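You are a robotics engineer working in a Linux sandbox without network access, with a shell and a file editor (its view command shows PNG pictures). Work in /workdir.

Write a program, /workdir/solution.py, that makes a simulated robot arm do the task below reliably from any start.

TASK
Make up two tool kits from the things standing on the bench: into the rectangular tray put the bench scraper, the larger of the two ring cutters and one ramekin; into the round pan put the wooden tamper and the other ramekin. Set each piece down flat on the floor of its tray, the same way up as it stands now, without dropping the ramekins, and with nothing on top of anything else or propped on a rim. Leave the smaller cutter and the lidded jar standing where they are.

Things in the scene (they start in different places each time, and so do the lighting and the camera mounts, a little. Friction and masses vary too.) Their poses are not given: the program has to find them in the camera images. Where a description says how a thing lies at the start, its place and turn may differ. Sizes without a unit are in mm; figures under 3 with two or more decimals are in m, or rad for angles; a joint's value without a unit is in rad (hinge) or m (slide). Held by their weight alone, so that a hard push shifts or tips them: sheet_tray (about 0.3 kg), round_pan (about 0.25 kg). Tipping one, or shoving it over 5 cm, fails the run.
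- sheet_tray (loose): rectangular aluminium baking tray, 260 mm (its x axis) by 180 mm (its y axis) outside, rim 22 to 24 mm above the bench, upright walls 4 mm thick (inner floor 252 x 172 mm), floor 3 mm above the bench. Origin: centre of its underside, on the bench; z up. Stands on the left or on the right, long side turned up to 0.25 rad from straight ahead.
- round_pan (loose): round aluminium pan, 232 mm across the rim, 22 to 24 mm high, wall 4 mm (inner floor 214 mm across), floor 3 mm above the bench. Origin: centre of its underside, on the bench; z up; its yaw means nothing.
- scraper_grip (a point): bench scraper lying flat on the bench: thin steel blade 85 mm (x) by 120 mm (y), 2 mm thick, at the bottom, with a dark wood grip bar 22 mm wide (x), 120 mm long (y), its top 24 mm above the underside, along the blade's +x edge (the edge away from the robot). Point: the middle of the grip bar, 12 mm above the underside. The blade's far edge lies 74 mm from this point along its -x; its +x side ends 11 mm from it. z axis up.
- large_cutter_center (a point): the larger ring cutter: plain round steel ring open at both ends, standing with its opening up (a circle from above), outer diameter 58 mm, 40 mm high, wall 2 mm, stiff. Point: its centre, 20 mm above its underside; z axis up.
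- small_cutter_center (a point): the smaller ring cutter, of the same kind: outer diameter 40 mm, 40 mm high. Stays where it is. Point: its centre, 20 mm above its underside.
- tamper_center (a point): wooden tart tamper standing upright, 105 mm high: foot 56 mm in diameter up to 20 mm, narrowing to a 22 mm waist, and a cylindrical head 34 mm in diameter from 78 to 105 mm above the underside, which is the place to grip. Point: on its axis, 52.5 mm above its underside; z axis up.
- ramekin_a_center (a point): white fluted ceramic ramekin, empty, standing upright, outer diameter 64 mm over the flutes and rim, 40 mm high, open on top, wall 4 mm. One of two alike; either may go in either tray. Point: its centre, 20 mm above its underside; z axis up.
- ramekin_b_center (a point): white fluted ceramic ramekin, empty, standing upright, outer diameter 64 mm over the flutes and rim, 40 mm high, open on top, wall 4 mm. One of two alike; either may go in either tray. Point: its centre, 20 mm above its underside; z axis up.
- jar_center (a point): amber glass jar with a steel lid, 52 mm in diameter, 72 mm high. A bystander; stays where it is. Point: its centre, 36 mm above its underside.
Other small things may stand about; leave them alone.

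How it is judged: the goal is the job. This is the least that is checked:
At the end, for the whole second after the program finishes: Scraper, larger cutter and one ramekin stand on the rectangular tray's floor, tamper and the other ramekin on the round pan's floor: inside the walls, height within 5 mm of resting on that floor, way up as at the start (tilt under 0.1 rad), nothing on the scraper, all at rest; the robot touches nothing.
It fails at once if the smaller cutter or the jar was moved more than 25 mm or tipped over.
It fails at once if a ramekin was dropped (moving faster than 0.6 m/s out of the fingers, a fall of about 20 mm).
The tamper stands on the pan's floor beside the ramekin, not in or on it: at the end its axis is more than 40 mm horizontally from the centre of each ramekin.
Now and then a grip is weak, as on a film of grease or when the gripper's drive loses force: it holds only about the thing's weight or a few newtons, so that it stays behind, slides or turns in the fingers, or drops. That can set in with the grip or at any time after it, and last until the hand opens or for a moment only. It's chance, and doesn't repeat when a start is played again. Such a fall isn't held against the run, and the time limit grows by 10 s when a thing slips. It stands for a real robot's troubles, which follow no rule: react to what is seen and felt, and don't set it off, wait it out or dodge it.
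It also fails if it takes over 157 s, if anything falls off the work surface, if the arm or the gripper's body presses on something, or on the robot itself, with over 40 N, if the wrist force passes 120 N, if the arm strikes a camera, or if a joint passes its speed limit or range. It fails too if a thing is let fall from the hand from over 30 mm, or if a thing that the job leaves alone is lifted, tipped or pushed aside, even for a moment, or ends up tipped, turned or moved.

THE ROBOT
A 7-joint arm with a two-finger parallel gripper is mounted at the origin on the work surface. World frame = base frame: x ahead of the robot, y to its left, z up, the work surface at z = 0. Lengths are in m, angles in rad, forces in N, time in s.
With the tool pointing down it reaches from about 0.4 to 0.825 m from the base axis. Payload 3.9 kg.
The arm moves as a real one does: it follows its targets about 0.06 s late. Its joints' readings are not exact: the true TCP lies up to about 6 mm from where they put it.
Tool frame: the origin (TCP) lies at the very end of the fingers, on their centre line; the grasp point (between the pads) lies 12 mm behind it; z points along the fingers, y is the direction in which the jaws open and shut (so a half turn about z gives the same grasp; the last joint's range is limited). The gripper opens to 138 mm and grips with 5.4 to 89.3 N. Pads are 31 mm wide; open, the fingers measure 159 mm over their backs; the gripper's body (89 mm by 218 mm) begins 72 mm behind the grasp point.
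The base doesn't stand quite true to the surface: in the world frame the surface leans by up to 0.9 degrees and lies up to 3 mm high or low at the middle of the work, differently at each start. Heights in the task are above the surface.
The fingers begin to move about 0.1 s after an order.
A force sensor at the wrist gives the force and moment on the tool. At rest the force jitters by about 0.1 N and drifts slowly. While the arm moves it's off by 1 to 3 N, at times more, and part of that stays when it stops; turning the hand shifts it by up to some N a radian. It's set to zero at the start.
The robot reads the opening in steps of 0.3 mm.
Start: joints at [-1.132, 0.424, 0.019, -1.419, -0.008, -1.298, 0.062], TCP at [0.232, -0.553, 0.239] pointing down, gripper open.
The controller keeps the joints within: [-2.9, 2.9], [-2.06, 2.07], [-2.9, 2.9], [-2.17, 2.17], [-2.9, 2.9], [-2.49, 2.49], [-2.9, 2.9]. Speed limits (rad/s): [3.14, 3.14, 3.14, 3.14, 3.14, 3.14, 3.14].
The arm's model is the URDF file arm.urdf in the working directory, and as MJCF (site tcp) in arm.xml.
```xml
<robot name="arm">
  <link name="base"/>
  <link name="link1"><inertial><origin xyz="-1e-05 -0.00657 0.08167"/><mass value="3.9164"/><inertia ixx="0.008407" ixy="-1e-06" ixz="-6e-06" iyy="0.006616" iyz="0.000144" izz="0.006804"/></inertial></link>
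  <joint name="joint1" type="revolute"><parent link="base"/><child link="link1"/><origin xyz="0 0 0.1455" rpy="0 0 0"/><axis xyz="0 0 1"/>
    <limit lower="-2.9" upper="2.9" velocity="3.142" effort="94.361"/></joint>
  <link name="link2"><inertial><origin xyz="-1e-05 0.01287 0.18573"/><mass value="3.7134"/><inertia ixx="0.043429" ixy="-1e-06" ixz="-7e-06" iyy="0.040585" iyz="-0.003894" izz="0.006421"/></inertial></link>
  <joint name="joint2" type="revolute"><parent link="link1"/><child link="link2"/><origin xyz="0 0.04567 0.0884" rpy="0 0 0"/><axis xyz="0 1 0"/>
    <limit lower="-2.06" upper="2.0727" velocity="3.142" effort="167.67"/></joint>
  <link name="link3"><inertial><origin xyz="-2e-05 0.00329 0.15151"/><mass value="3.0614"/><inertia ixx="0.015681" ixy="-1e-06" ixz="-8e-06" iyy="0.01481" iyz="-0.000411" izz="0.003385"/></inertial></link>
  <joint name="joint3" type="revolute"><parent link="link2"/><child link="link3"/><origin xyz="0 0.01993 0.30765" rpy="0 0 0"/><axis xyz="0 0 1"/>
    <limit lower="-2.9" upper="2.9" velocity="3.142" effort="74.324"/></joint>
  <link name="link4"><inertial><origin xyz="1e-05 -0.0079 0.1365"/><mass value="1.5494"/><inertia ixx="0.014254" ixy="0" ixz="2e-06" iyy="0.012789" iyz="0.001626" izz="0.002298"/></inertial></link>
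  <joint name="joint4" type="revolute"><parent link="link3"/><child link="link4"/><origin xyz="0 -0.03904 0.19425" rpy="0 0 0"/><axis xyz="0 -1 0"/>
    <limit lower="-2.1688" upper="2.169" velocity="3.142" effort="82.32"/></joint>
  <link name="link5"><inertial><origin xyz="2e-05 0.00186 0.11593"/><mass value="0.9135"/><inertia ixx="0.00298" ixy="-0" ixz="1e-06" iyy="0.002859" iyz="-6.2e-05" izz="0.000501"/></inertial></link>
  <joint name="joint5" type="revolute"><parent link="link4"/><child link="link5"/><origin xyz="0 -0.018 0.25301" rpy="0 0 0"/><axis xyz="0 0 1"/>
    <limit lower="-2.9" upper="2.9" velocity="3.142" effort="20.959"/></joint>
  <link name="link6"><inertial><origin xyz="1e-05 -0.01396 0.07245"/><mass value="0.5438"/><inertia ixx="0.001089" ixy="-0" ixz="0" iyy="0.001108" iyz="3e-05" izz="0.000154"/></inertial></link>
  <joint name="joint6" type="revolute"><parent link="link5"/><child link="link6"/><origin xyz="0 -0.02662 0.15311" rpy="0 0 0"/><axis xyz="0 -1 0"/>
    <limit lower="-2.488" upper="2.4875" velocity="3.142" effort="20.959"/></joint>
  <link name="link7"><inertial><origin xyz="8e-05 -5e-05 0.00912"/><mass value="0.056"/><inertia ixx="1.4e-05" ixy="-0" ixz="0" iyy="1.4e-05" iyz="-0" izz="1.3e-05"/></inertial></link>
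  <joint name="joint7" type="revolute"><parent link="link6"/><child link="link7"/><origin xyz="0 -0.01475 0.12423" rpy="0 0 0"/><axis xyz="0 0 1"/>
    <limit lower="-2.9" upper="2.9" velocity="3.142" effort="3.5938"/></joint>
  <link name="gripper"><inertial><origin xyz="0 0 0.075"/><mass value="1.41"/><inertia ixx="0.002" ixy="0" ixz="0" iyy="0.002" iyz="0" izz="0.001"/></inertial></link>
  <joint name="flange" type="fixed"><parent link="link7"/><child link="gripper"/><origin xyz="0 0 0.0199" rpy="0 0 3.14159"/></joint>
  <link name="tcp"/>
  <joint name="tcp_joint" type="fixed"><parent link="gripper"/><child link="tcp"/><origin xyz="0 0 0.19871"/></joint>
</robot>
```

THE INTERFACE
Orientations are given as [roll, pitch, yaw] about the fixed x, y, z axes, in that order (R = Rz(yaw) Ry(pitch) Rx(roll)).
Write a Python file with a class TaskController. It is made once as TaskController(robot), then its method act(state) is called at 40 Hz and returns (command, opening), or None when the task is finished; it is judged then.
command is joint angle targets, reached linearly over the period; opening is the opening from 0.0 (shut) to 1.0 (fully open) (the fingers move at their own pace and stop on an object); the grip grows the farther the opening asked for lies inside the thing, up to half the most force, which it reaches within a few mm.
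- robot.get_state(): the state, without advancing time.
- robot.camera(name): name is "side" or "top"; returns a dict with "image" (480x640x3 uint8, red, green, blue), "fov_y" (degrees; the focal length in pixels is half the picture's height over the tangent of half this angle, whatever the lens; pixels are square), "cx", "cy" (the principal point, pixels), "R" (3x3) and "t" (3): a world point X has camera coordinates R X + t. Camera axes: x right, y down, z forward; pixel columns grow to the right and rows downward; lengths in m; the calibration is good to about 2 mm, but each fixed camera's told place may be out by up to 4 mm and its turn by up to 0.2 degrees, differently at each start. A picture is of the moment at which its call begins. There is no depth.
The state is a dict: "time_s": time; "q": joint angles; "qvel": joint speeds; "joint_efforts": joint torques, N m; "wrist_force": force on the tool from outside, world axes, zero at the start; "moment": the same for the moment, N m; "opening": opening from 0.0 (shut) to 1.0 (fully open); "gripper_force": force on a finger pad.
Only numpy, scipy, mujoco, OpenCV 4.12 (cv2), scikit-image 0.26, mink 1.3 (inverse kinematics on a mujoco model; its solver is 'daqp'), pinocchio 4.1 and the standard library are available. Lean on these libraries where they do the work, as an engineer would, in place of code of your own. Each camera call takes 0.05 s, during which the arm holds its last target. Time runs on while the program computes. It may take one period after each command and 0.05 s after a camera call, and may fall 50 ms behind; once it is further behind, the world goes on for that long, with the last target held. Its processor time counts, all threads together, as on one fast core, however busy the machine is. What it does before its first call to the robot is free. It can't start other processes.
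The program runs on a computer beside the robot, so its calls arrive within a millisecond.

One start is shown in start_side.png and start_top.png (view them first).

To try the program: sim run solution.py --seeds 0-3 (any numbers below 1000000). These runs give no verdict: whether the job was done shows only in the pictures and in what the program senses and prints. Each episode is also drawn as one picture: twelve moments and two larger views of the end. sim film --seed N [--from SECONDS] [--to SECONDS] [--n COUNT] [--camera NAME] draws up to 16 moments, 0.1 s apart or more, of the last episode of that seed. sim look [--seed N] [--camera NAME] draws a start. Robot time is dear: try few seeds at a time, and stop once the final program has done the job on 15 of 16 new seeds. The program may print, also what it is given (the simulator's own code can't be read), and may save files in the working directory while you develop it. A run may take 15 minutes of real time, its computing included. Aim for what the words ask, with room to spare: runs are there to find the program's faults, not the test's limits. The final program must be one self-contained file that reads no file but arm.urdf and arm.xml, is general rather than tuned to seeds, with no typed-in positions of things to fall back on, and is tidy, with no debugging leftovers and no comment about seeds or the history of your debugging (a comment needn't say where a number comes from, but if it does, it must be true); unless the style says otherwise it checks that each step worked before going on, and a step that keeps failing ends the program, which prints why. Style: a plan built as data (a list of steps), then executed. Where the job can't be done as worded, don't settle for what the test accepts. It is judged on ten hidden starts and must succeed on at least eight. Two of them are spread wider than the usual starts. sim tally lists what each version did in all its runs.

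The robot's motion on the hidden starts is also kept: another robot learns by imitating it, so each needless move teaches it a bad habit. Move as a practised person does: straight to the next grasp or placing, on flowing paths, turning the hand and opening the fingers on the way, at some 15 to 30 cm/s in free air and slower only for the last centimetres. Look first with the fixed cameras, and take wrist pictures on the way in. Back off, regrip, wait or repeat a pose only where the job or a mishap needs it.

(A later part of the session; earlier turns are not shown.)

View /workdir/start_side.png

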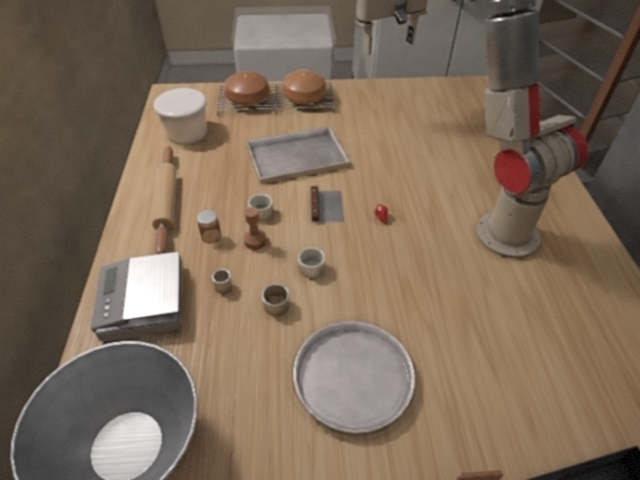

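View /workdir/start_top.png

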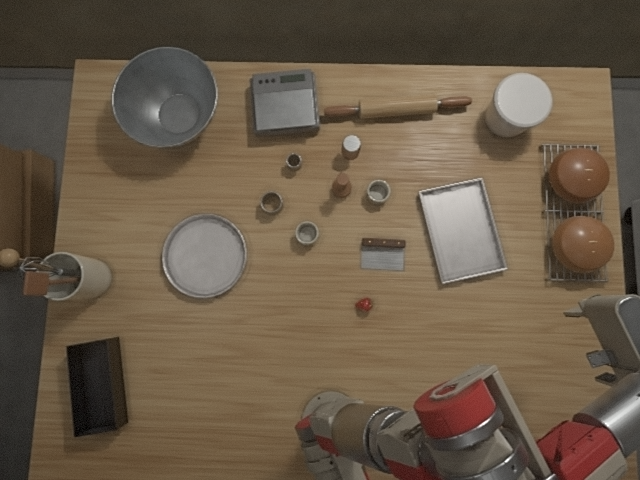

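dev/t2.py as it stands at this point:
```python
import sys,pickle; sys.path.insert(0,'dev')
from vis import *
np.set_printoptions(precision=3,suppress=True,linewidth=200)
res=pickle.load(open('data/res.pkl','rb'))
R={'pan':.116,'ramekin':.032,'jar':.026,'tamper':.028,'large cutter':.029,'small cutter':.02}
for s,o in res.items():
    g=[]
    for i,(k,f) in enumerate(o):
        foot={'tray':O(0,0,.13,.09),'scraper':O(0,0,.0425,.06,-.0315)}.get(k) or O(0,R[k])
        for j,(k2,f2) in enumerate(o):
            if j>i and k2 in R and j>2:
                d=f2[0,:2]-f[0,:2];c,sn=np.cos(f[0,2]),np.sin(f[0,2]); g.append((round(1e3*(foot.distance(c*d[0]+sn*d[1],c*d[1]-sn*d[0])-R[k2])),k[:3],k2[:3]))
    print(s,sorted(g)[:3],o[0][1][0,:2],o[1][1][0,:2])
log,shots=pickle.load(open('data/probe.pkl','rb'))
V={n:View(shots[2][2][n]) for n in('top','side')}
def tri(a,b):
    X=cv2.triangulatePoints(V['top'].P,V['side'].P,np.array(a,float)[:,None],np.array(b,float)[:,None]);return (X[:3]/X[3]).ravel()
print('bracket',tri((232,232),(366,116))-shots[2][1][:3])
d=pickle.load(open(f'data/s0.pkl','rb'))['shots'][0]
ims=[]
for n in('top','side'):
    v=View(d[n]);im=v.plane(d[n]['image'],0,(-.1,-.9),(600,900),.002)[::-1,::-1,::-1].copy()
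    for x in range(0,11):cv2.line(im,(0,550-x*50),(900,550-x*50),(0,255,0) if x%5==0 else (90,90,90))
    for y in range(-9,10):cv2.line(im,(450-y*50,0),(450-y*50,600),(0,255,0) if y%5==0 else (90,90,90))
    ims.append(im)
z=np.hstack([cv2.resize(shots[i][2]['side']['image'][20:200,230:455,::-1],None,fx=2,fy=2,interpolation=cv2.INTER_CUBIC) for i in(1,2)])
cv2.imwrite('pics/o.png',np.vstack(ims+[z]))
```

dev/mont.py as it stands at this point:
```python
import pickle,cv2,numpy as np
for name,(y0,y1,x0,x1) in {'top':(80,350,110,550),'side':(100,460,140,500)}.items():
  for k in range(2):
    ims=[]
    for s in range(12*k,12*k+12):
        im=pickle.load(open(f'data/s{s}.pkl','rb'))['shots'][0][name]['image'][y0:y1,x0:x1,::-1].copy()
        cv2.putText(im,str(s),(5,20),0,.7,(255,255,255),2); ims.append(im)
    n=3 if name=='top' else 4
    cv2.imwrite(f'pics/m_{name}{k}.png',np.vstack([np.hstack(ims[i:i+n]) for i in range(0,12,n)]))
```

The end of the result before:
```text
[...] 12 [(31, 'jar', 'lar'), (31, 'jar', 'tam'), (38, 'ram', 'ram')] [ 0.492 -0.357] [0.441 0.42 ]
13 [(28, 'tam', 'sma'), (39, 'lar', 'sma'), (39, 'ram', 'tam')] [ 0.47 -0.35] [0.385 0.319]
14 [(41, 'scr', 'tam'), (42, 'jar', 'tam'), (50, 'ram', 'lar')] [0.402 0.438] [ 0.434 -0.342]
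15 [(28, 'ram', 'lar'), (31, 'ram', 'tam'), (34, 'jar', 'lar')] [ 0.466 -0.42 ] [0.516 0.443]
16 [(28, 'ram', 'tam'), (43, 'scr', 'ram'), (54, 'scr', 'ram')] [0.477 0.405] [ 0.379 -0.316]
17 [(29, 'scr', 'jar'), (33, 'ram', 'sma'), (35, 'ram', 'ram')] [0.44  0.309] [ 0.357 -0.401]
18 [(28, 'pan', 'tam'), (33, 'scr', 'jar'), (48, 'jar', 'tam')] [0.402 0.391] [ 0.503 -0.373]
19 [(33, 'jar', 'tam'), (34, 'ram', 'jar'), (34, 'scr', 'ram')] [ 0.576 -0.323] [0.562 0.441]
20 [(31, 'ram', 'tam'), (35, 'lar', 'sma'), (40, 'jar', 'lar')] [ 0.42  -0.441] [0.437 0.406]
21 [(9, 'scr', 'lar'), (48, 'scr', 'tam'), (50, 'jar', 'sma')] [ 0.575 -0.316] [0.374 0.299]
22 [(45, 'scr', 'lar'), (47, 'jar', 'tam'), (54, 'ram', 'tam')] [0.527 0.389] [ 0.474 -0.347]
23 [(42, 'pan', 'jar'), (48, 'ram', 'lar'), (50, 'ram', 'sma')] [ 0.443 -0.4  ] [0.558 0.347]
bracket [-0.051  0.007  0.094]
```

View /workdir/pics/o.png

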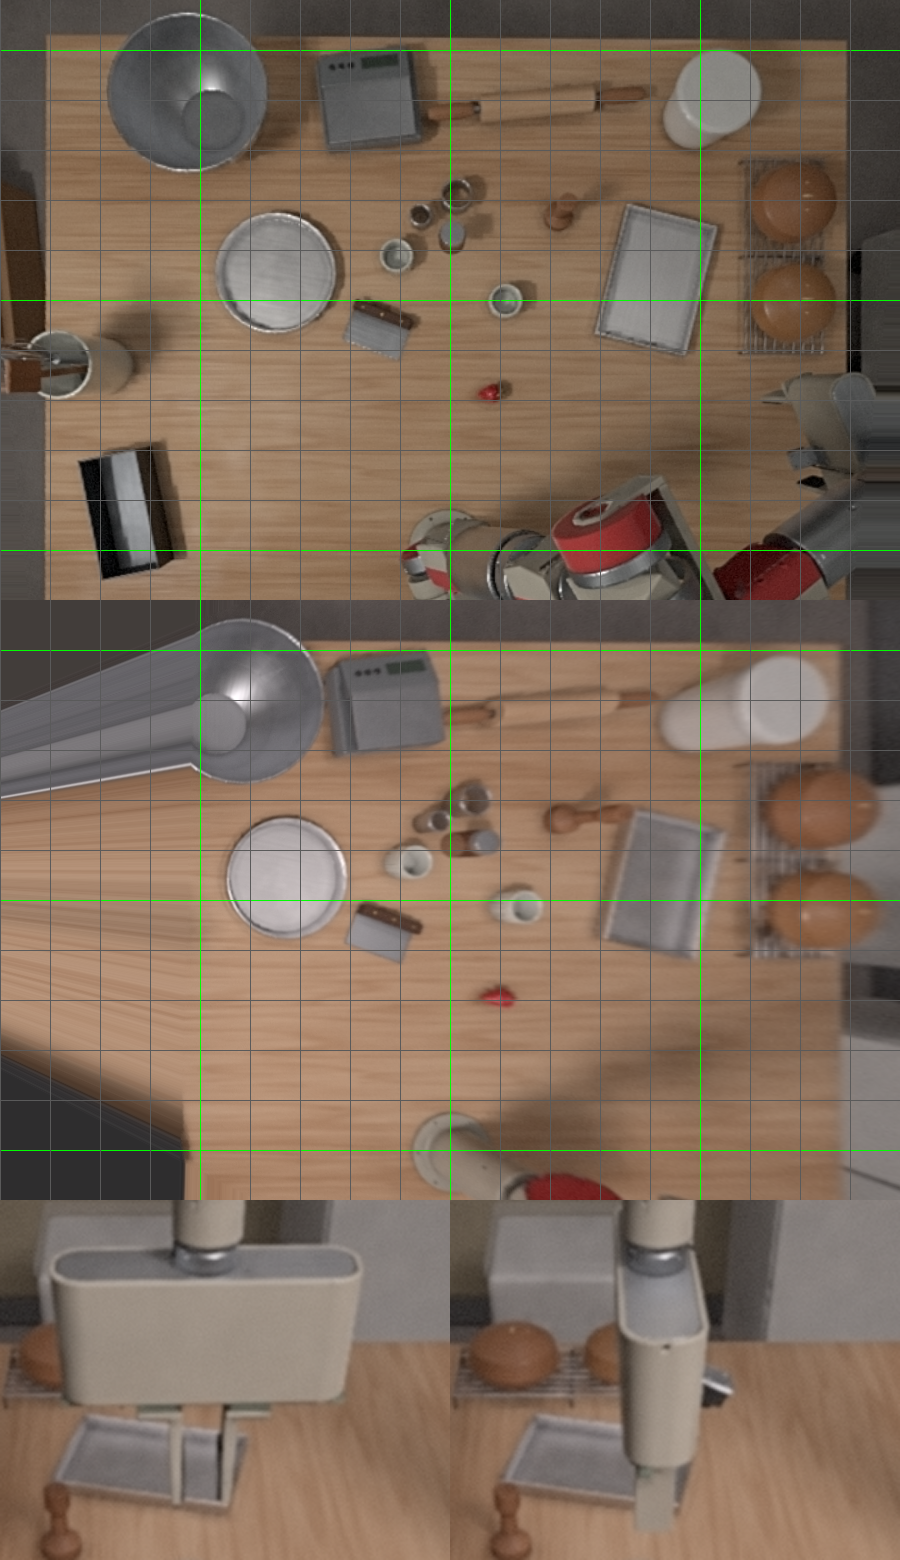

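```bash
cd /workdir; cat > solution.py <<'E'
"""Make up two tool kits: scraper, large cutter and a ramekin in the tray, tamper and a ramekin in the pan.

The fixed cameras find the things (Scene), make_plan() turns what was seen into a list of steps, and
TaskController carries the steps out, checking each one. After a mishap it looks again and plans anew.

A pose is [x, y, z, yaw] of the TCP with the tool pointing down. In plans z is the height above the bench.
"""
from collections import Counter, deque
from dataclasses import dataclass, replace
from functools import lru_cache
from itertools import permutations, product
from typing import NamedTuple, Optional

import cv2
import mink
import mujoco
import numpy as np
from scipy.ndimage import uniform_filter1d
from scipy.optimize import least_squares
from scipy.spatial.transform import Rotation

cv2.setNumThreads(1)

DT = 1 / 40
STROKE = 0.138              # widest opening of the jaws
REACH = (0.42, 0.84)        # distances from the base axis that routes keep to
WRIST_RANGE = 2.6           # most turn of the hand against the arm's plane
FLOOR, WALL = 0.003, 0.004  # of the tray and the pan

SPEED, ACCELERATION = 0.28, 1.0
TURN_RADIUS = 0.14          # metres of path that one radian of turn counts for
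TOUCH_SPEED, TOUCH_ZONE, OVERTRAVEL = 0.025, 0.008, 0.012
TOUCH_FORCE, BUMP_FORCE = 2.5, 9.0

SIDE_MARGIN, TOP_MARGIN = 0.016, 0.018
RISE, RUN = 0.04, 0.07      # height and length of the rounded corners of a route
JAW_GAPS = (0.012, 0.009)   # between pad and thing on the way down
RELEASE_GAP = 0.007
SQUEEZE = 0.012             # how far inside the thing the jaws are asked to close
LOOK_HEIGHT = 0.2
MAX_TRIES = 4


# ---------------------------------------------------------------- things

def turned(xy, yaw):
    """Points (..., 2) turned about the origin."""
    xy = np.asarray(xy)
    c, s = np.cos(yaw), np.sin(yaw)
    return np.stack([c * xy[..., 0] - s * xy[..., 1], s * xy[..., 0] + c * xy[..., 1]], -1)


class Outline(NamedTuple):
    """A horizontal rounded rectangle at height z; a circle if it has no straight sides."""
    z: float
    radius: float = 0.0
    half_x: float = 0.0
    half_y: float = 0.0
    x: float = 0.0
    y: float = 0.0

    def distance(self, xy):
        """Signed distance of points from the outline, negative inside."""
        dx = np.abs(xy[..., 0] - self.x) - self.half_x
        dy = np.abs(xy[..., 1] - self.y) - self.half_y
        return np.hypot(np.maximum(dx, 0), np.maximum(dy, 0)) + np.minimum(np.maximum(dx, dy), 0) - self.radius

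    @property
    def extent(self):
        return np.hypot(abs(self.x) + self.half_x, abs(self.y) + self.half_y) + self.radius

    def discs(self, inset):
        """Rows of (x, y, radius, top): a chain of discs along the inside of the outline."""
        if self.radius:
            angles = np.arange(0, 2 * np.pi, 0.012 / self.radius)
            xy = turned([self.radius - inset, 0], angles) if inset < self.radius else np.zeros((1, 2))
        else:
            corners = np.array([[1, 1], [-1, 1], [-1, -1], [1, -1]]) * [self.half_x - inset, self.half_y - inset]
            xy = np.vstack([np.linspace(a, b, int(np.linalg.norm(b - a) / 0.012) + 1, endpoint=False)
                            for a, b in zip(corners, np.roll(corners, 1, 0))])
        return np.c_[xy + [self.x, self.y], np.tile([inset, self.z], (len(xy), 1))]


class Cue(NamedTuple):
    """Something a kind of thing shows in a picture, along or inside one of its outlines.

    fill: the channel is high inside. step: higher inside than outside. ridge: high on the line only.
    edge: any change of light or colour across the line.
    """
    test: str
    channel: Optional[str]
    outline: Outline
    weight: float = 1.0


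@dataclass(frozen=True, eq=False)
class Kind:
    name: str
    footprint: Outline      # its z is the thing's height
    cues: tuple
    least_score: float
    yaws: tuple = (0.0,)    # turns tried at the first search
    solids: tuple = ()      # (outline, disc radius) pairs, if the footprint is not a fair solid
    width: float = 0.0      # between the jaws
    grip_height: float = 0.0


BAR = Outline(0.024, 0, 0.011, 0.060)
BLADE = Outline(0.002, 0, 0.0315, 0.060, -0.0425)
TRAY_RIM = Outline(0.023, 0, 0.130, 0.090)
PAN_RIM = Outline(0.023, 0.116)


def cutter_cues(radius):
    return (Cue('ridge', 'grey', Outline(0.04, radius - 0.001), 2), Cue('ridge', 'light', Outline(0.04, radius - 0.001)),
            Cue('edge', None, Outline(0.04, radius - 0.0035)), Cue('edge', None, Outline(0.04, radius + 0.001), 0.5),
            Cue('edge', None, Outline(0.001, radius), 0.5))


TRAY = Kind('tray', TRAY_RIM, (
    Cue('fill', 'grey', Outline(0.01, 0, 0.115, 0.075)), Cue('step', 'grey', TRAY_RIM), Cue('edge', None, TRAY_RIM),
    Cue('ridge', 'light', Outline(0.023, 0, 0.128, 0.088), 0.5)),
    1.45, tuple(np.linspace(-0.48, 0.48, 13)), ((TRAY_RIM, 0.002),))
PAN = Kind('pan', PAN_RIM, (
    Cue('fill', 'grey', Outline(0.01, 0.1)), Cue('step', 'grey', PAN_RIM), Cue('edge', None, PAN_RIM),
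    Cue('ridge', 'light', Outline(0.023, 0.113), 0.5)),
    1.3, solids=((PAN_RIM, 0.0045),))
SCRAPER = Kind('scraper', Outline(0.024, 0, 0.0425, 0.060, -0.0315), (
    Cue('fill', 'grey', BLADE, 0.5), Cue('step', 'grey', BLADE), Cue('edge', None, BLADE, 0.5),
    Cue('fill', 'red', BAR, 0.5), Cue('step', 'red', BAR), Cue('edge', None, BAR)),
    1.4, tuple(np.linspace(-1.12, 1.12, 15)), ((BAR, 0.011), (BLADE, 0.002)), width=0.022, grip_height=0.004)
RAMEKIN = Kind('ramekin', Outline(0.04, 0.032), (
    Cue('fill', 'grey', Outline(0.04, 0.027), 0.7), Cue('step', 'grey', Outline(0.04, 0.032), 0.7),
    Cue('step', 'grey', Outline(0.002, 0.030), 0.7), Cue('ridge', 'light', Outline(0.04, 0.030)),
    Cue('edge', None, Outline(0.04, 0.0325), 0.7), Cue('edge', None, Outline(0.04, 0.027), 0.7)),
    1.2, width=0.064, grip_height=0.016)
JAR = Kind('jar', Outline(0.072, 0.026), (
    Cue('fill', 'grey', Outline(0.072, 0.021), 0.5), Cue('step', 'grey', Outline(0.072, 0.026)),
    Cue('step', 'red', Outline(0.002, 0.026)), Cue('edge', None, Outline(0.072, 0.026))),
    1.0)
TAMPER = Kind('tamper', Outline(0.105, 0.028), (
    Cue('fill', 'red', Outline(0.06, 0.010), 0.5), Cue('fill', 'red', Outline(0.105, 0.014), 0.5),
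    Cue('step', 'red', Outline(0.105, 0.017)), Cue('step', 'red', Outline(0.006, 0.028)),
    Cue('edge', None, Outline(0.105, 0.017)), Cue('edge', None, Outline(0.004, 0.028), 0.5)),
    1.25, solids=((Outline(0.105, 0.017), 0.017), (Outline(0.04, 0.028), 0.028)), width=0.034, grip_height=0.076)
LARGE_CUTTER = Kind('large cutter', Outline(0.04, 0.029), cutter_cues(0.029), 0.65, width=0.058, grip_height=0.016)
SMALL_CUTTER = Kind('small cutter', Outline(0.04, 0.020), cutter_cues(0.020), 0.65)

# Most distinct first: the ground a found thing covers is closed to the later searches.
INVENTORY = (TRAY, PAN, SCRAPER, RAMEKIN, RAMEKIN, JAR, TAMPER, LARGE_CUTTER, SMALL_CUTTER)
KITS = {TRAY: (SCRAPER, LARGE_CUTTER, RAMEKIN), PAN: (TAMPER, RAMEKIN)}


@dataclass(eq=False)
class Thing:
    kind: Kind
    xy: np.ndarray
    yaw: float = 0.0
    z: float = 0.0          # of its underside

    def distance(self, xy):
        return self.kind.footprint.distance(turned(xy - self.xy, -self.yaw))

    def discs(self):
        """The thing as upright cylinders, in rows of (x, y, radius, top)."""
        solids = self.kind.solids or ((self.kind.footprint, self.kind.footprint.radius),)
        rows = np.vstack([outline.discs(radius) for outline, radius in solids])
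        return np.c_[self.xy + turned(rows[:, :2], self.yaw), rows[:, 2], rows[:, 3] + self.z]

    def gap_to(self, other):
        discs = other.discs()
        return np.min(self.distance(discs[:, :2]) - discs[:, 2])

    def holds(self, other):
        """Whether the other thing is wholly inside the walls of this one."""
        discs = other.discs()
        return np.max(self.distance(discs[:, :2]) + discs[:, 2]) < -WALL / 2


class Mishap(Exception):
    """A step did not work."""

    def __init__(self, reason, thing=None):
        super().__init__(reason)
        self.thing = thing


# ---------------------------------------------------------------- seeing

class Grid(NamedTuple):
    """Square cells on the bench; rows run along x, columns along y."""
    x: float
    y: float
    rows: int
    columns: int
    cell: float

    @classmethod
    def around(cls, xy, radius, cell):
        return cls(xy[0], xy[1], 1, 1, cell).grown(round(radius / cell))

    def grown(self, n):
        return Grid(self.x - n * self.cell, self.y - n * self.cell, self.rows + 2 * n, self.columns + 2 * n, self.cell)

    def points(self):
        return np.moveaxis(np.mgrid[:self.rows, :self.columns], 0, -1) * self.cell + [self.x, self.y]


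WORK_AREA = Grid(0.22, -0.6, 158, 300, 0.004)
SURROUNDINGS = Grid(0.1, -0.75, 85, 150, 0.01)


@lru_cache(maxsize=2048)
def kernels(test, outline, yaw, cell):
    """The filter kernels of a cue, one for each layer that View.layers() gives."""
    d = outline.distance(turned(Grid.around((0, 0), outline.extent + 0.01, cell).points(), -yaw))
    u = d / max(0.002 if test == 'edge' else 0.003, 0.7 * cell)
    band = np.exp(-u * u / 2)
    if test == 'fill':
        inside = np.clip(0.5 - d / cell, 0, 1)
        result = [inside / inside.sum()]
    elif test == 'edge':
        nx, ny = np.gradient(d / cell)
        result = [band / band.sum() * (nx * nx - ny * ny), band / band.sum() * 2 * nx * ny]
    else:
        wave = band * (-u if test == 'step' else 1 - u * u)
        high, low = np.maximum(wave, 0), np.maximum(-wave, 0)
        result = [high / high.sum() - low / low.sum()]
    return [k.astype(np.float32) for k in result]


def best_pose(score, grid, yaws):
    """Place, yaw and score of the peak of a (yaw, row, column) map, interpolated between the cells."""
    index = np.unravel_index(score.argmax(), score.shape)
    peak = np.array(index, float)
    for axis, i in enumerate(index):
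        if 0 < i < score.shape[axis] - 1:
            a, b, c = score[index[:axis] + (slice(i - 1, i + 2),) + index[axis + 1:]]
            peak[axis] += 0.5 * (a - c) / (a - 2 * b + c - 1e-9)
    return peak[1:] * grid.cell + [grid.x, grid.y], np.interp(peak[0], range(len(yaws)), yaws), float(score[index])


class View:
    """One picture, as colour channels that can be resampled on planes parallel to the bench."""

    def __init__(self, shot, arm_balls):
        image = shot['image']
        focal = image.shape[0] / 2 / np.tan(np.radians(shot['fov_y']) / 2)
        self.intrinsics = np.array([[focal, 0, shot['cx']], [0, focal, shot['cy']], [0, 0, 1]])
        self.rotation, self.eye = shot['R'], -shot['R'].T @ shot['t']
        self.correct(np.zeros(6), np.zeros(3))

        # Ratios of colours hardly change in shadow; they are measured against the bench's own wood.
        r, g, b = cv2.split(np.log(cv2.GaussianBlur(image.astype(np.float32), (0, 0), 0.6) + 4))
        warm = r - b
        red = r - g - 0.3 * warm
        wood_warm, wood_red = (float(np.median(self.plane(m, 0, WORK_AREA))) for m in (warm, red))
        self.channels = {'light': (r + g + b) / 3, 'warm': warm,
                         'grey': np.clip((wood_warm - warm) / (0.8 * wood_warm), 0, 1),
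                         'red': np.clip((red - wood_red) / 0.06, 0, 1)}

        self.unhidden = np.ones(image.shape[:2], np.float32)
        for pixel, radius in zip(*self.project_balls(arm_balls)):
            cv2.circle(self.unhidden, tuple(pixel.astype(int)), int(radius), 0, -1)

    def correct(self, mount_error, bench):
        """Allow for the camera's shift and turn, and measure z from the plane bench @ (x, y, 1)."""
        rotation = self.rotation @ Rotation.from_rotvec(mount_error[3:]).as_matrix()
        shear = np.eye(4)
        shear[2, [0, 1, 3]] = bench
        self.projection = self.intrinsics @ np.c_[rotation, -rotation @ (self.eye + mount_error[:3])] @ shear

    def project(self, points):
        p = points @ self.projection[:, :3].T + self.projection[:, 3]
        return p[..., :2] / p[..., 2:]

    def project_balls(self, balls):
        depth = (balls[:, :3] - self.eye) @ self.rotation[2]
        return self.project(balls[:, :3]), self.intrinsics[0, 0] * balls[:, 3] / np.maximum(depth, 0.1)

    def hides(self, balls, points):
        """Whether any of the balls covers any of the points in this picture."""
        centres, radii = self.project_balls(balls)
        return np.any(np.linalg.norm(self.project(points)[:, None] - centres, axis=-1) < radii)

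    def plane(self, image, z, grid, border=cv2.BORDER_REPLICATE):
        cell_to_world = np.array([[0, grid.cell, grid.x], [grid.cell, 0, grid.y], [0, 0, z], [0, 0, 1]])
        return cv2.warpPerspective(image, self.projection @ cell_to_world, (grid.columns, grid.rows),
                                   flags=cv2.INTER_LINEAR | cv2.WARP_INVERSE_MAP, borderMode=border)

    def visible(self, z, grid):
        return self.plane(self.unhidden, z, grid, cv2.BORDER_CONSTANT)

    def layers(self, cue, z, grid):
        """The cue's channel or, for an edge, the doubled-angle form of the gradient's direction."""
        if cue.test != 'edge':
            return [self.plane(self.channels[cue.channel], z, grid)]
        cos2, sin2, power = 0, 0, 30.0 ** 2
        for channel in ('light', 'warm'):
            layer = self.plane(self.channels[channel], z, grid)
            gx, gy = (cv2.Sobel(layer, -1, *order, scale=1 / (8 * grid.cell)) for order in ((0, 1), (1, 0)))
            cos2, sin2, power = cos2 + gx * gx - gy * gy, sin2 + 2 * gx * gy, power + gx * gx + gy * gy
        return [cos2 / power, sin2 / power]

    def match(self, cues, grid, yaws, z=0.0):
        """How well a thing at each yaw and cell, its underside at z, fits the picture."""
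        score = np.zeros((len(yaws), grid.rows, grid.columns), np.float32)
        for cue in cues:
            banks = [kernels(cue.test, cue.outline, yaw, grid.cell) for yaw in yaws]
            layers = self.layers(cue, z + cue.outline.z, grid.grown(len(banks[0][0]) // 2))
            for total, bank in zip(score, banks):
                for layer, kernel in zip(layers, bank):
                    total += cue.weight * cv2.matchTemplate(layer, kernel, cv2.TM_CCORR)
        return score

    def refine(self, thing):
        """The thing where its outlines fit this picture best."""
        grid = Grid.around(thing.xy, 0.014, 0.002)
        yaws = thing.yaw + np.linspace(-0.09, 0.09, 7) if len(thing.kind.yaws) > 1 else [0.0]
        cues = [cue for cue in thing.kind.cues if cue.test != 'fill']
        xy, yaw, _ = best_pose(self.match(cues, grid, yaws, thing.z), grid, yaws)
        return replace(thing, xy=xy, yaw=yaw)


class Scene:
    """What stands where, and how the bench lies."""

    def __init__(self, views):
        self.views = views
        self.things = []
        for kind in INVENTORY:
            thing, score = self.search(kind, WORK_AREA, kind.yaws, self.things)
            if score < kind.least_score:
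                raise Mishap(f'the {kind.name} is not to be seen')
            self.things.append(thing)
        self.containers = {thing.kind: thing for thing in self.things if thing.kind in KITS}
        self.pieces = [thing for thing in self.things if thing.kind.width]
        self.calibrate()
        self.clutter = self.find_clutter()

    def height(self, xy):
        return xy @ self.bench[:2] + self.bench[2]

    def search(self, kind, grid, yaws, others, z=0.0):
        """The best match for a kind of thing on ground that the others leave free, and its score."""
        top, side = (view.match(kind.cues, grid, yaws, z) for view in self.views)
        seen_top, seen_side = (view.visible(kind.footprint.z / 2, grid) for view in self.views)
        side = np.array([cv2.dilate(s, np.ones((3, 3))) for s in side])     # the cameras disagree a little
        points = grid.points()
        free = np.linalg.norm(points, axis=-1) < REACH[1]
        for other in others:
            free &= other.distance(points) > 0.01
        score = (top + side * seen_side) / (1 + seen_side) * seen_top * free
        xy, yaw, best = best_pose(score, grid, yaws)
        return self.views[0].refine(Thing(kind, xy, yaw, z)), best

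    def calibrate(self):
        """Fit the cameras' mount errors, the bench's plane and the things' places to both pictures at once."""
        heights = np.array([thing.kind.footprint.z for thing in self.things]) / 2
        sightings = [self.things, [self.views[1].refine(thing) for thing in self.things]]
        pixels = [view.project(np.c_[[thing.xy for thing in seen], heights])
                  for view, seen in zip(self.views, sightings)]
        first = np.array([thing.xy for thing in self.things])
        middle = first.mean(0)

        def apply(p):
            self.mount_errors = p[:12].reshape(2, 6) * np.repeat([0.002, 0.0015], 3)
            slope = p[12:14] * 0.007
            self.bench = np.r_[slope, p[14] * 0.002 - slope @ middle]
            self.use(self.views)
            return first + p[15:].reshape(-1, 2) * 0.001

        def residuals(p):
            points = np.c_[apply(p), heights]
            misfit = [(view.project(points) - seen).ravel() / noise
                      for view, seen, noise in zip(self.views, pixels, (0.3, 0.7))]
            return np.concatenate([p[:15], *misfit])

        fit = least_squares(residuals, np.zeros(15 + first.size), loss='soft_l1', f_scale=2, max_nfev=8)
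        for thing, xy in zip(self.things, apply(fit.x)):
            thing.xy = xy

    def use(self, views):
        self.views = views
        for view, error in zip(views, self.mount_errors):
            view.correct(error, self.bench)

    def find_clutter(self):
        """Discs for whatever else stands about: columns that are not bench-coloured in either picture."""
        top, side = self.views
        odd = [np.float32((v.channels['grey'] > 0.6) | (v.channels['red'] > 0.7)) for v in self.views]
        odd = [odd[0] * top.unhidden, np.maximum(odd[1], 1 - side.unhidden)]
        points = SURROUNDINGS.points()
        standing = np.all([thing.distance(points) > 0.012 + 0.4 * thing.kind.footprint.z for thing in self.things], 0)
        heights = np.zeros(standing.shape)
        for z in np.arange(0.01, 0.2, 0.015):
            standing &= top.plane(odd[0], z, SURROUNDINGS) > 0.5
            standing &= (side.plane(odd[1], z, SURROUNDINGS) > 0.5) | (side.visible(z, SURROUNDINGS) < 0.5)
            heights[standing] = z + 0.015
        found = heights > 0
        return np.c_[points[found], np.full(found.sum(), SURROUNDINGS.cell), heights[found]]

    def container_of(self, thing):
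        return next((container for container in self.containers.values() if container.holds(thing)), None)

    def relocate(self, thing, radius):
        """Look for the thing within the radius of where it is thought to be; say whether it was found."""
        others = [other for other in self.things if other is not thing and other.kind not in KITS]
        yaws = [thing.yaw + yaw for yaw in thing.kind.yaws]
        grid = Grid.around(thing.xy, radius, WORK_AREA.cell)
        found, score = self.search(thing.kind, grid, yaws, [] if thing.kind in KITS else others, thing.z)
        if score < thing.kind.least_score:
            return False
        thing.xy, thing.yaw = found.xy, found.yaw
        thing.z = FLOOR if self.container_of(thing) else 0.0
        return True


# ---------------------------------------------------------------- planning

# Parts of the hand in its own frame; z is the height of a part's underside above the TCP.
BODY = (Outline(0.078, 0, 0.045, 0.109), Outline(0.078, 0, 0.02, 0.025, -0.058))


def hand_parts(opening, load=None):
    fingers = tuple(Outline(0, 0, 0.0155, 0.00525, 0, side * (opening / 2 + 0.00525)) for side in (-1, 1))
    return fingers + BODY + ((load,) if load else ())


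def side_gaps(part, poses, discs):
    """Horizontal gaps (pose, disc) between a part of the hand and the obstacles."""
    return part.distance(turned(discs[:, :2] - poses[:, None, :2], -poses[:, None, 3])) - discs[:, 2]


def clearances(parts, poses, discs):
    """For each pose, the least room between hand and obstacles, be it beside or above them."""
    discs = discs[np.linalg.norm(discs[:, :2] - poses[:, :2].mean(0), axis=1) < 0.2]
    return np.min([np.maximum(side_gaps(part, poses, discs), poses[:, 2:3] + part.z - discs[:, 3]).min(1, initial=1)
                   for part in parts], 0)


def obstacles(scene, things):
    return np.vstack([scene.clutter] + [thing.discs() for thing in things])


def smoothstep(u, start=0.0, end=1.0):
    u = np.clip((u - start) / (end - start), 0, 1)
    return u * u * (3 - 2 * u)


def route(start, goal, openings, discs, load=None):
    """Rows of (x, y, z, yaw, opening): up, across and down in one sweep, as short and low as the obstacles allow."""
    u = (1 - np.cos(np.linspace(0, np.pi, 41))) / 2
    chord = goal[:2] - start[:2]
    length = max(np.linalg.norm(chord), 1e-3)
    run = min(RUN, length / 2)
    rises = [RISE if end[2] < LOOK_HEIGHT - RISE else 0.0 for end in (start, goal)]
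    dip = sum(rise * (1 - np.sqrt(np.minimum(along * length / run, 1))) ** 2 for rise, along in zip(rises, (u, 1 - u)))
    yaw = start[3] + (goal[3] - start[3]) * smoothstep(u, 0.03, 0.92)
    opening = openings[0] + (openings[1] - openings[0]) * smoothstep(u, 0.15, 0.6)
    blend = np.clip(smoothstep(u), 1e-4, 1)
    first_heights = start[2] + 1.1 * rises[0] + np.arange(0, 0.15, 0.004)

    line = start[:2] + u[:, None] * chord
    discs = discs[np.linalg.norm(discs[:, None, :2] - line[::4], axis=-1).min(1) < 0.22]
    parts = hand_parts(opening[:, None], load)
    options = []
    for bow in product((0, 0.12, -0.12, 0.25, -0.25), (0, 0.15, -0.15)):
        aside = 3 * u * (1 - u) * (bow[0] * (1 - u) + bow[1] * u)
        poses = np.c_[line + aside[:, None] * turned(chord, np.pi / 2), np.zeros_like(u), yaw]
        needed = np.zeros_like(u)
        for part in parts:
            tall = discs[discs[:, 3] + TOP_MARGIN - part.z > min(start[2], goal[2])]
            gaps = side_gaps(part, poses, tall)
            # What is close at either end already must merely not come much closer.
            margins = np.minimum(SIDE_MARGIN, np.minimum(gaps[0], gaps[-1]) - 0.002)
            margins[margins < -0.01] = SIDE_MARGIN
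            over = np.where(gaps < margins, tall[:, 3] + TOP_MARGIN - part.z, 0).max(1, initial=0)
            needed = np.maximum(needed, over)
        needed[[0, -1]] = 0
        last_heights = np.max((needed + dip - first_heights[:, None] * (1 - blend)) / blend, 1)
        last_heights = np.maximum(last_heights, goal[2] + 1.1 * rises[1])
        best = np.argmin(first_heights + last_heights + 0.2 * np.abs(first_heights - last_heights))
        poses[:, 2] = first_heights[best] * (1 - blend) + last_heights[best] * blend - dip
        rows = np.vstack([np.r_[start, openings[0]], np.c_[poses, opening], np.r_[goal, openings[1]]])

        radii = np.linalg.norm(poses[:, :2], axis=1)
        cost = np.linalg.norm(np.diff(rows[:, :3], axis=0), axis=1).sum() + 0.05 * np.abs(bow).sum()
        cost += 20 * (max(min(REACH[0], radii[0], radii[-1]) - radii.min(), 0) + max(radii.max() - REACH[1], 0))
        if load:
            cost += 2 * poses[:, 2].mean()      # the lower a thing is carried, the less a slip matters
        options.append((cost, rows))
    return min(options, key=lambda option: option[0])[1]


def slot(kind, container, outer):
    """Where a piece goes in its container; round pieces go on the side away from the middle if `outer`."""
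    outward = np.sign(container.xy[1]) * (1 if outer else -1)
    if container.kind is PAN:
        across = turned(container.xy / np.linalg.norm(container.xy), np.pi / 2)
        return Thing(kind, container.xy + 0.048 * outward * across, z=FLOOR)
    if kind is SCRAPER:
        offset = (-0.034, 0)
    else:
        offset = (0.064 if outer else 0.044, outward * (TRAY_RIM.half_y - WALL - 0.017 - kind.footprint.radius))
    return Thing(kind, container.xy + turned(offset, container.yaw), container.yaw if kind is SCRAPER else 0.0, FLOOR)


def layouts(scene):
    """Every way of giving each piece a slot, as {piece: the piece where it will stand}."""
    tray, pan = scene.containers[TRAY], scene.containers[PAN]
    scraper, cutter, tamper = (next(p for p in scene.pieces if p.kind is kind) for kind in (SCRAPER, LARGE_CUTTER, TAMPER))
    ramekins = [piece for piece in scene.pieces if piece.kind is RAMEKIN]
    for (for_tray, for_pan), outer, tamper_outer in product(permutations(ramekins), (True, False), (True, False)):
        yield {scraper: slot(SCRAPER, tray, True), cutter: slot(LARGE_CUTTER, tray, outer),
               for_tray: slot(RAMEKIN, tray, not outer),
               tamper: slot(TAMPER, pan, tamper_outer), for_pan: slot(RAMEKIN, pan, not tamper_outer)}


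def settled(scene, piece, layout):
    """Whether the piece is in the right container and in the way of nothing else that belongs there."""
    home = scene.container_of(layout[piece])
    mates = [p for p in layout if p is not piece and scene.container_of(layout[p]) is home]
    return home.holds(piece) and all(piece.gap_to(p) > -0.002 if home.holds(p) else piece.gap_to(layout[p]) > 0.008
                                     for p in mates)


class Grasp(NamedTuple):
    pose: np.ndarray
    opening: float
    room: float


def grasps(piece, discs):
    """The ways to take hold of a piece from above, each with the room it leaves for error."""
    kind = piece.kind
    if kind is SCRAPER:
        poses = [[*(piece.xy + turned([0, along], piece.yaw)), 0, piece.yaw + turn]
                 for along in (0, 0.016, -0.016) for turn in (-np.pi / 2, np.pi / 2)]
    else:
        poses = [[*piece.xy, 0, yaw] for yaw in np.linspace(-np.pi, np.pi, 48, endpoint=False)]
    poses = np.array(poses) + [0, 0, piece.z + kind.grip_height, 0]
    result = []
    for gap in JAW_GAPS:
        rooms = clearances(hand_parts(kind.width + 2 * gap), poses, discs)
        result += [Grasp(pose, kind.width + 2 * gap, min(room, gap + 0.008)) for pose, room in zip(poses, rooms)]
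    return result


def shortfall(room):
    """Cost, in metres of travel, of having little room."""
    return 0.3 * (np.maximum(0.02 - room, 0) / 0.01) ** 2


def choose_order(scene, hand_xy):
    """The (piece, target) pairs still to do, in the order with the least travel and the most room for the hand."""
    fixed = [thing for thing in scene.things if thing not in scene.pieces]
    surroundings = obstacles(scene, fixed)
    rooms = {(piece, other): np.array([g.room for g in grasps(piece, surroundings if other is piece else other.discs())])
             for piece in scene.pieces for other in scene.pieces}

    @lru_cache(maxsize=None)
    def crowding(piece, waiting):
        return shortfall(np.min([rooms[piece, other] for other in waiting], 0).max())

    options = []
    for layout in layouts(scene):
        todo = [piece for piece in layout if not settled(scene, piece, layout)]
        travel, hindrance = {}, {}
        for piece in todo:
            target = layout[piece]
            carry = np.linalg.norm(target.xy - piece.xy)
            travel[None, piece] = np.linalg.norm(piece.xy - hand_xy) + carry
            way = np.linspace(piece.xy, target.xy, 20)
            reach = piece.kind.footprint.extent + 0.01
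            for other in layout:
                travel[other, piece] = np.linalg.norm(piece.xy - layout[other].xy) + carry
                # Passing over another piece costs the climb: (while it waits, once it is placed).
                hindrance[piece, other] = [2 * (there.distance(way).min() < reach) * there.kind.footprint.z
                                           for there in (other, layout[other])]
                if other is not piece and target.gap_to(other) < 0.008:
                    hindrance[piece, other][0] += 10
        for order in permutations(todo):
            cost = 5.0 * len(order)
            for i, piece in enumerate(order):
                cost += travel[order[i - 1] if i else None, piece] + crowding(piece, frozenset(order[i:]))
                cost += sum(hindrance[piece, other][j < i] for j, other in enumerate(order) if j != i)
            options.append((cost, order, layout))
    _, order, layout = min(options, key=lambda option: option[0])
    return [(piece, layout[piece]) for piece in order]


def nearest_turn(yaw, reference):
    return reference + (yaw - reference + np.pi) % (2 * np.pi) - np.pi


def wrist_allows(pose):
    return np.abs(pose[..., 3] - np.arctan2(pose[..., 1], pose[..., 0])) < WRIST_RANGE


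def choose_poses(piece, target, discs, hand):
    """The grasp and the set-down pose with the most room and the least turning of the hand."""
    kind = piece.kind
    picks = grasps(piece, discs)
    poses = np.array([grasp.pose for grasp in picks])
    poses[:, 3] = nearest_turn(poses[:, 3], np.arctan2(piece.xy[1], piece.xy[0]))
    if kind is SCRAPER:
        turn = nearest_turn(target.yaw - piece.yaw, 0)
        places = np.c_[target.xy + turned(poses[:, :2] - piece.xy, turn), poses[:, 2], poses[:, 3] + turn]
        cost = np.where(np.eye(len(poses)), 4 * np.linalg.norm(poses[:, :2] - piece.xy, axis=1), np.inf)
    else:
        places = np.c_[np.tile(target.xy, (len(poses), 1)), poses[:, 2], poses[:, 3]]
        places[:, 3] = nearest_turn(places[:, 3], np.arctan2(target.xy[1], target.xy[0]))
        cost = 0.05 * np.abs(places[:, 3] - poses[:, None, 3])
    places[:, 2] = target.z + kind.grip_height
    place_rooms = clearances(hand_parts(kind.width + 2 * RELEASE_GAP), places, discs)
    cost += shortfall(place_rooms) + 100 * ~wrist_allows(places)
    cost += (shortfall(np.array([grasp.room for grasp in picks])) + 100 * ~wrist_allows(poses)
             + 0.04 * np.abs(poses[:, 3] - hand[3]))[:, None]
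    i, j = np.unravel_index(cost.argmin(), cost.shape)
    return picks[i]._replace(pose=poses[i]), places[j]


def way_out(piece, discs):
    """A small shift that takes the piece away from anything it nearly touches."""
    shifts = np.vstack([[0, 0], turned([0.008, 0], np.linspace(0, 2 * np.pi, 16, endpoint=False))])
    gaps = (piece.distance(discs[:, :2] - shifts[:, None]) - discs[:, 2]).min(1)
    return shifts[0] if gaps[0] > 0.012 else shifts[gaps.argmax()]


@dataclass
class Step:
    action: str                         # the TaskController method that carries it out
    piece: Optional[Thing] = None
    path: Optional[np.ndarray] = None   # see route()
    target: Optional[Thing] = None      # the piece as it is to stand


def make_plan(scene, hand, opening):
    """The steps that take the scene as it is now to two finished kits; none if they are finished."""
    steps = []
    future = {thing: thing for thing in scene.things}
    for piece, target in choose_order(scene, hand[:2]):
        kind = piece.kind
        discs = obstacles(scene, [there for thing, there in future.items() if thing is not piece])
        grasp, place = choose_poses(piece, target, discs, hand)
        if grasp.room < 0:
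            raise Mishap(f'there is no room for the fingers around the {kind.name}', piece)

        # Closing jaws centre the piece, so a grasp set off along their line draws it away from a close neighbour.
        shift = way_out(piece, discs)
        jaw_line = turned([0, 1], grasp.pose[3])
        along = 0.6 * (shift @ jaw_line) * jaw_line
        pick = grasp.pose + np.r_[along, 0, 0]
        clear = pick + np.r_[shift - along, 0.5 * np.linalg.norm(shift), 0]

        load = kind.footprint._replace(z=-kind.grip_height)
        if kind is SCRAPER:
            x, y = turned(piece.xy + turned([load.x, 0], piece.yaw) - grasp.pose[:2], -grasp.pose[3])
            load = Outline(load.z, 0, load.half_y, load.half_x, x, y)
        carry = route(clear, place, (kind.width, kind.width), discs, load)
        steps += [Step('reach', piece, route(hand, pick, (opening, grasp.opening), np.vstack([discs, piece.discs()]))),
                  Step('grip', piece),
                  Step('carry', piece, np.vstack([np.r_[pick, kind.width], carry]), target),
                  Step('release', piece)]
        hand, opening, future[piece] = place, kind.width + 2 * RELEASE_GAP, target
    return steps


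def timed(path, touch):
    """The path sampled once a period at a smooth pace; with `touch` it ends in a slow descent past its goal."""
    if touch:
        path = np.vstack([path, path[-1] - [0, 0, OVERTRAVEL, 0, 0]])
    metric = np.array([1, 1, 1, TURN_RADIUS, 0])
    knots = np.r_[0, np.cumsum(np.linalg.norm(np.diff(path, axis=0) * metric, axis=1) + 1e-7)]
    s, ds = np.linspace(0, knots[-1], int(knots[-1] / 0.002) + 8, retstep=True)
    rows = np.stack([np.interp(s, knots, column) for column in path.T], 1)

    bend = np.diff(uniform_filter1d(np.gradient(rows * metric, ds, axis=0), 11, axis=0, mode='nearest'), axis=0) / ds
    speed = np.minimum(SPEED, np.sqrt(1.2 * ACCELERATION / (np.r_[np.linalg.norm(bend, axis=1), 0] + 1e-6)))
    slow = OVERTRAVEL + TOUCH_ZONE if touch else 0.0
    left = s[-1] - s
    speed = np.minimum(speed, np.sqrt(touch * TOUCH_SPEED ** 2 + 0.8 * ACCELERATION * np.maximum(left - slow, 0)))
    speed = np.minimum(speed, np.sqrt(ACCELERATION * s))
    speed[-1] = 0
    gain = 2 * ACCELERATION * s
    squared = np.minimum.accumulate(speed ** 2 - gain) + gain
    squared = np.minimum.accumulate((squared + gain)[::-1])[::-1] - gain
    speed = np.sqrt(np.maximum(squared, 0))

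    times = np.r_[0, np.cumsum(2 * ds / (speed[1:] + speed[:-1]))]
    progress = uniform_filter1d(np.interp(np.arange(-DT, times[-1] + 2.5 * DT, DT), times, s), 3, mode='nearest')[2:]
    return np.stack([np.interp(progress, s, column) for column in rows.T], 1)


# ---------------------------------------------------------------- doing

class Arm:
    """Kinematics of the arm with its tool pointing down."""

    def __init__(self):
        model = mujoco.MjModel.from_xml_path('arm.xml')
        self.commanded, self.scratch = mink.Configuration(model), mink.Configuration(model)
        self.tool = mink.FrameTask('tcp', 'site', position_cost=1.0, orientation_cost=0.2, lm_damping=0.1)
        self.elbow = mink.PostureTask(model, cost=[0, 0, 0.02, 0, 0, 0, 0])
        self.limits = [mink.ConfigurationLimit(model, min_distance_from_limits=0.03),
                       mink.VelocityLimit(model, {model.joint(i).name: 2.2 for i in range(model.njnt)})]

    def start_at(self, q):
        self.commanded.update(q)
        self.elbow.set_target(q)

    def pose(self, q):
        self.scratch.update(q)
        frame = self.scratch.get_transform_frame_to_world('tcp', 'site')
        x, y, z = frame.translation()
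        return np.array([x, y, z, nearest_turn(frame.rotation().compute_yaw_radians(), np.arctan2(y, x))])

    def solve(self, configuration, pose, dt):
        rotation = mink.SO3.from_rpy_radians(np.pi, 0, pose[3])
        self.tool.set_target(mink.SE3.from_rotation_and_translation(rotation, pose[:3]))
        velocity = mink.solve_ik(configuration, [self.tool, self.elbow], dt, 'daqp', 1e-5, limits=self.limits)
        configuration.integrate_inplace(velocity, dt)
        return configuration.q

    def follow(self, pose):
        """Joint targets for the next period."""
        self.solve(self.commanded, pose, DT / 2)
        return self.solve(self.commanded, pose, DT / 2)

    def joints_for(self, pose):
        self.scratch.update(self.commanded.q)
        for _ in range(6):
            self.solve(self.scratch, pose, 0.25)
        return self.scratch.q

    def balls(self, q):
        """Rows of (x, y, z, radius) that cover the arm, to tell what it hides."""
        tcp = self.pose(q)
        joints = np.vstack([[0, 0, 0], self.scratch.data.xpos[1:]])
        links = np.vstack([np.linspace(a, b, 5) for a, b in zip(joints, joints[1:])])
        hand = [[*(tcp[:2] + turned([0, y], tcp[3])), tcp[2] + z] for y in (-0.08, 0, 0.08) for z in (0.03, 0.09, 0.14)]
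        return np.vstack([np.c_[links, np.linspace(0.11, 0.06, len(links))], np.c_[hand, np.full(len(hand), 0.055)]])


class TaskController:
    def __init__(self, robot):
        self.robot = robot
        self.arm = Arm()
        self.state = self.scene = self.pose = None
        self.opening = STROKE       # asked for
        self.held_width = None
        self.program = self.run()

    def act(self, state):
        self.state = state
        if next(self.program, False) is False:
            return None
        return self.arm.follow(self.pose), float(np.clip(self.opening / STROKE, 0, 1))

    def run(self):
        """The whole job. This and the methods it calls yield once a period, with pose and opening set."""
        self.arm.start_at(self.state['q'])
        self.pose = self.arm.pose(self.state['q'])
        failures = Counter()
        try:
            self.scene = Scene(self.look())
            while plan := make_plan(self.scene, self.hand(), self.opening):
                for piece in {step.piece for step in plan}:
                    failures[piece] += 0
                try:
                    for step in plan:
                        yield from getattr(self, step.action)(step)
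                except Mishap as mishap:
                    print(f'{self.state["time_s"]:.1f} s: {mishap}')
                    failures[mishap.thing] += 1
                    yield from self.recover(mishap.thing)
                    if failures[mishap.thing] >= MAX_TRIES:
                        raise
                else:
                    yield from self.inspect()
            print('Both kits are made up.')
        except Mishap as mishap:
            print(f'Giving up: {mishap}')

    # Senses

    def hand(self):
        """The commanded pose, with z above the bench."""
        return self.pose - [0, 0, self.scene.height(self.pose[:2]), 0]

    def width(self):
        return self.state['opening'] * STROKE

    def look(self):
        balls = self.arm.balls(self.state['q'])
        return [View(self.robot.camera(name), balls) for name in ('top', 'side')]

    # Motions

    def wait(self, seconds, until=lambda: False):
        for _ in range(round(seconds / DT)):
            if until():
                return
            yield

    def move(self, path, touch=False, holding=None):
        """Follow a path; return whether the hand met something on its way down, in which case it stops there."""
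        path = path.copy()
        path[:, 2] += self.scene.height(path[:, :2])
        path[0, :4] = self.pose
        rows = timed(path, touch)
        forces = deque(maxlen=10)
        for previous, row in zip(np.vstack([path[0], rows]), rows):
            self.pose = row[:4]
            if not holding:
                self.opening = row[4]
            yield
            if holding and self.width() < self.held_width - 0.005:
                holding.xy = self.arm.pose(self.state['q'])[:2]
                yield from self.brake(row[:4] - previous[:4])
                raise Mishap(f'the {holding.kind.name} slipped out of the fingers', holding)
            forces.append(self.state['wrist_force'][2])
            sinking = (previous[2] - row[2]) / DT
            if sinking > 0 and np.linalg.norm(row[:2] - path[-1, :2]) < 0.01:
                if forces[-1] - np.median(forces) > (TOUCH_FORCE if sinking < 1.5 * TOUCH_SPEED else BUMP_FORCE):
                    self.pose[2] = self.arm.pose(self.state['q'])[2]
                    return True
        return False

    def brake(self, stride):
        for share in np.linspace(1, 0, 8)[1:]:
            self.pose = self.pose + share * stride
            yield

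    # Steps

    def reach(self, step):
        """Bring the open jaws down around the piece. The scraper is so low that its blade is found by touch."""
        by_touch = step.piece.kind is SCRAPER
        met = yield from self.move(step.path, touch=by_touch)
        above = self.hand()[2] - step.path[-1, 2]
        if met and above > 0.012:
            raise Mishap(f'the fingers met something on the way to the {step.piece.kind.name}', step.piece)
        if by_touch:
            if not met:
                raise Mishap('the fingers did not find the blade of the scraper', step.piece)
            self.pose[2] += step.piece.kind.grip_height - BLADE.z
            self.scene.bench[2] += self.hand()[2] - step.path[-1, 2]

    def grip(self, step):
        kind = step.piece.kind
        self.opening = kind.width - SQUEEZE
        yield from self.wait(0.8, lambda: self.state['gripper_force'] > 25 and self.width() < kind.width + 0.004)
        self.held_width = self.width()
        if abs(self.held_width - kind.width) > 0.005:
            raise Mishap(f'the jaws closed to {1000 * self.held_width:.0f} mm on the {kind.name}', step.piece)

    def carry(self, step):
        """Take the piece to its slot and lower it until it stands."""
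        piece = step.piece
        yield from self.move(step.path, touch=True, holding=piece)
        piece.xy, piece.yaw, piece.z = step.target.xy, step.target.yaw, step.target.z

    def release(self, step):
        self.opening = step.piece.kind.width + 2 * RELEASE_GAP
        yield from self.wait(0.8, lambda: self.width() > self.held_width + RELEASE_GAP)
        if self.width() <= self.held_width + RELEASE_GAP:
            raise Mishap(f'the jaws did not open from the {step.piece.kind.name}', step.piece)

    # Looking again

    def stand_clear(self, points):
        """Go to the nearest pose from which the arm hides none of the points from above, and take pictures."""
        hand = self.hand()
        bearing = np.arctan2(hand[1], hand[0])
        radius = np.clip(np.linalg.norm(hand[:2]), 0.48, 0.56)
        for angle in sorted(np.linspace(-1.3, 1.3, 27), key=lambda a: abs(a - bearing)):
            goal = np.r_[turned([radius, 0], angle), LOOK_HEIGHT, hand[3] + angle - bearing]
            if not self.scene.views[0].hides(self.arm.balls(self.arm.joints_for(goal)), points):
                break
        yield from self.move(route(hand, goal, (self.opening, self.opening), obstacles(self.scene, self.scene.things)))
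        self.scene.use(self.look())

    def inspect(self):
        """See where everything stands now."""
        yield from self.stand_clear(np.vstack([piece.discs()[:, [0, 1, 3]] for piece in self.scene.pieces]))
        for piece in self.scene.pieces:
            if not (self.scene.relocate(piece, 0.03) or self.scene.relocate(piece, 0.25)):
                raise Mishap(f'the {piece.kind.name} is not to be seen standing', piece)

    def recover(self, piece):
        self.opening = max(self.width(), piece.kind.width + 2 * RELEASE_GAP)
        yield from self.wait(0.25)
        yield from self.inspect()
E
cat > dev/off.py <<'E'
"""offline: plan on captured pictures with an ideal arm"""
import sys,pickle,time; sys.path.insert(0,'.')
import numpy as np,cv2
import solution as S
np.set_printoptions(precision=3,suppress=True,linewidth=200)
ims=[]
seeds=eval(sys.argv[1])
for s in seeds:
    d=pickle.load(open(f'data/s{s}.pkl','rb')); arm=S.Arm(); q=d['state']['q']; arm.start_at(q)
    t0=time.process_time(); sc=S.Scene([S.View(d['shots'][0][n],arm.balls(q)) for n in('top','side')]); t1=time.process_time()
    plan=S.make_plan(sc,arm.pose(q),.138); t2=time.process_time()
    im=np.ascontiguousarray(sc.views[0].plane(d['shots'][0]['top']['image'],0,S.Grid(.1,-.75,400,750,.002))[...,::-1])
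    px=lambda p:(int((p[1]+.75)/.002),int((p[0]-.1)/.002))
    for c in sc.clutter: cv2.circle(im,px(c),1,(255,0,int(c[3]*1200)),-1)
    T=0;vmax=0;err=0;txt=[];fut={t:t for t in sc.things}
    for st in plan:
        if st.path is None: continue
        rows=S.timed(st.path,st.action=='carry'); T+=len(rows)/40
        for r in rows:
            q2=arm.follow(r[:4]); vmax=max(vmax,np.abs(q2-q).max()*40) if r is not rows[0] else vmax; q=q2; err=max(err,np.linalg.norm(arm.pose(q)[:3]-r[:3]))
        for a,b in zip(st.path,st.path[1:]): cv2.line(im,px(a),px(b),(0,255,0) if st.action=='carry' else (0,255,255),1)
        e=st.path[-1]
        for p in S.hand_parts(e[4]+(.014 if st.action=='carry' else 0))[:2]:
            cv2.polylines(im,[np.array([px(e[:2]+S.turned([p.x+a*p.half_x,p.y+b*p.half_y],e[3])) for a,b in((1,1),(1,-1),(-1,-1),(-1,1))])],True,(0,0,255))
        discs=S.obstacles(sc,[v for k,v in fut.items() if k is not st.piece])
        room=min(S.clearances(S.hand_parts(r[4]),r[None,:4],discs)[0] for r in rows[:len(rows)-(20 if st.action=='carry' else 0)])
        txt.append(f"{st.piece.kind.name[:3] if st.action=='reach' else '>'} h{st.path[:,2].max()*1e3:.0f} y{e[3]:.1f} c{room*1e3:.0f}")
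        if st.target:
            fut[st.piece]=st.target
            for c in st.target.discs(): cv2.circle(im,px(c),int(c[2]/.002),(255,255,0),1)
    print(s,f'see {t1-t0:.2f} plan {t2-t1:.2f} T {T:.1f} v {vmax:.1f} err {err*1e3:.1f}',(sc.bench*1e3).round(0),len(sc.clutter),' '.join(txt))
    ims.append(im[::-1,::-1])
cv2.imwrite('pics/plan.png',np.vstack([np.hstack(ims[i:i+2]) for i in range(0,min(8,len(ims)),2)]))
E
python dev/off.py "range(24)"
```

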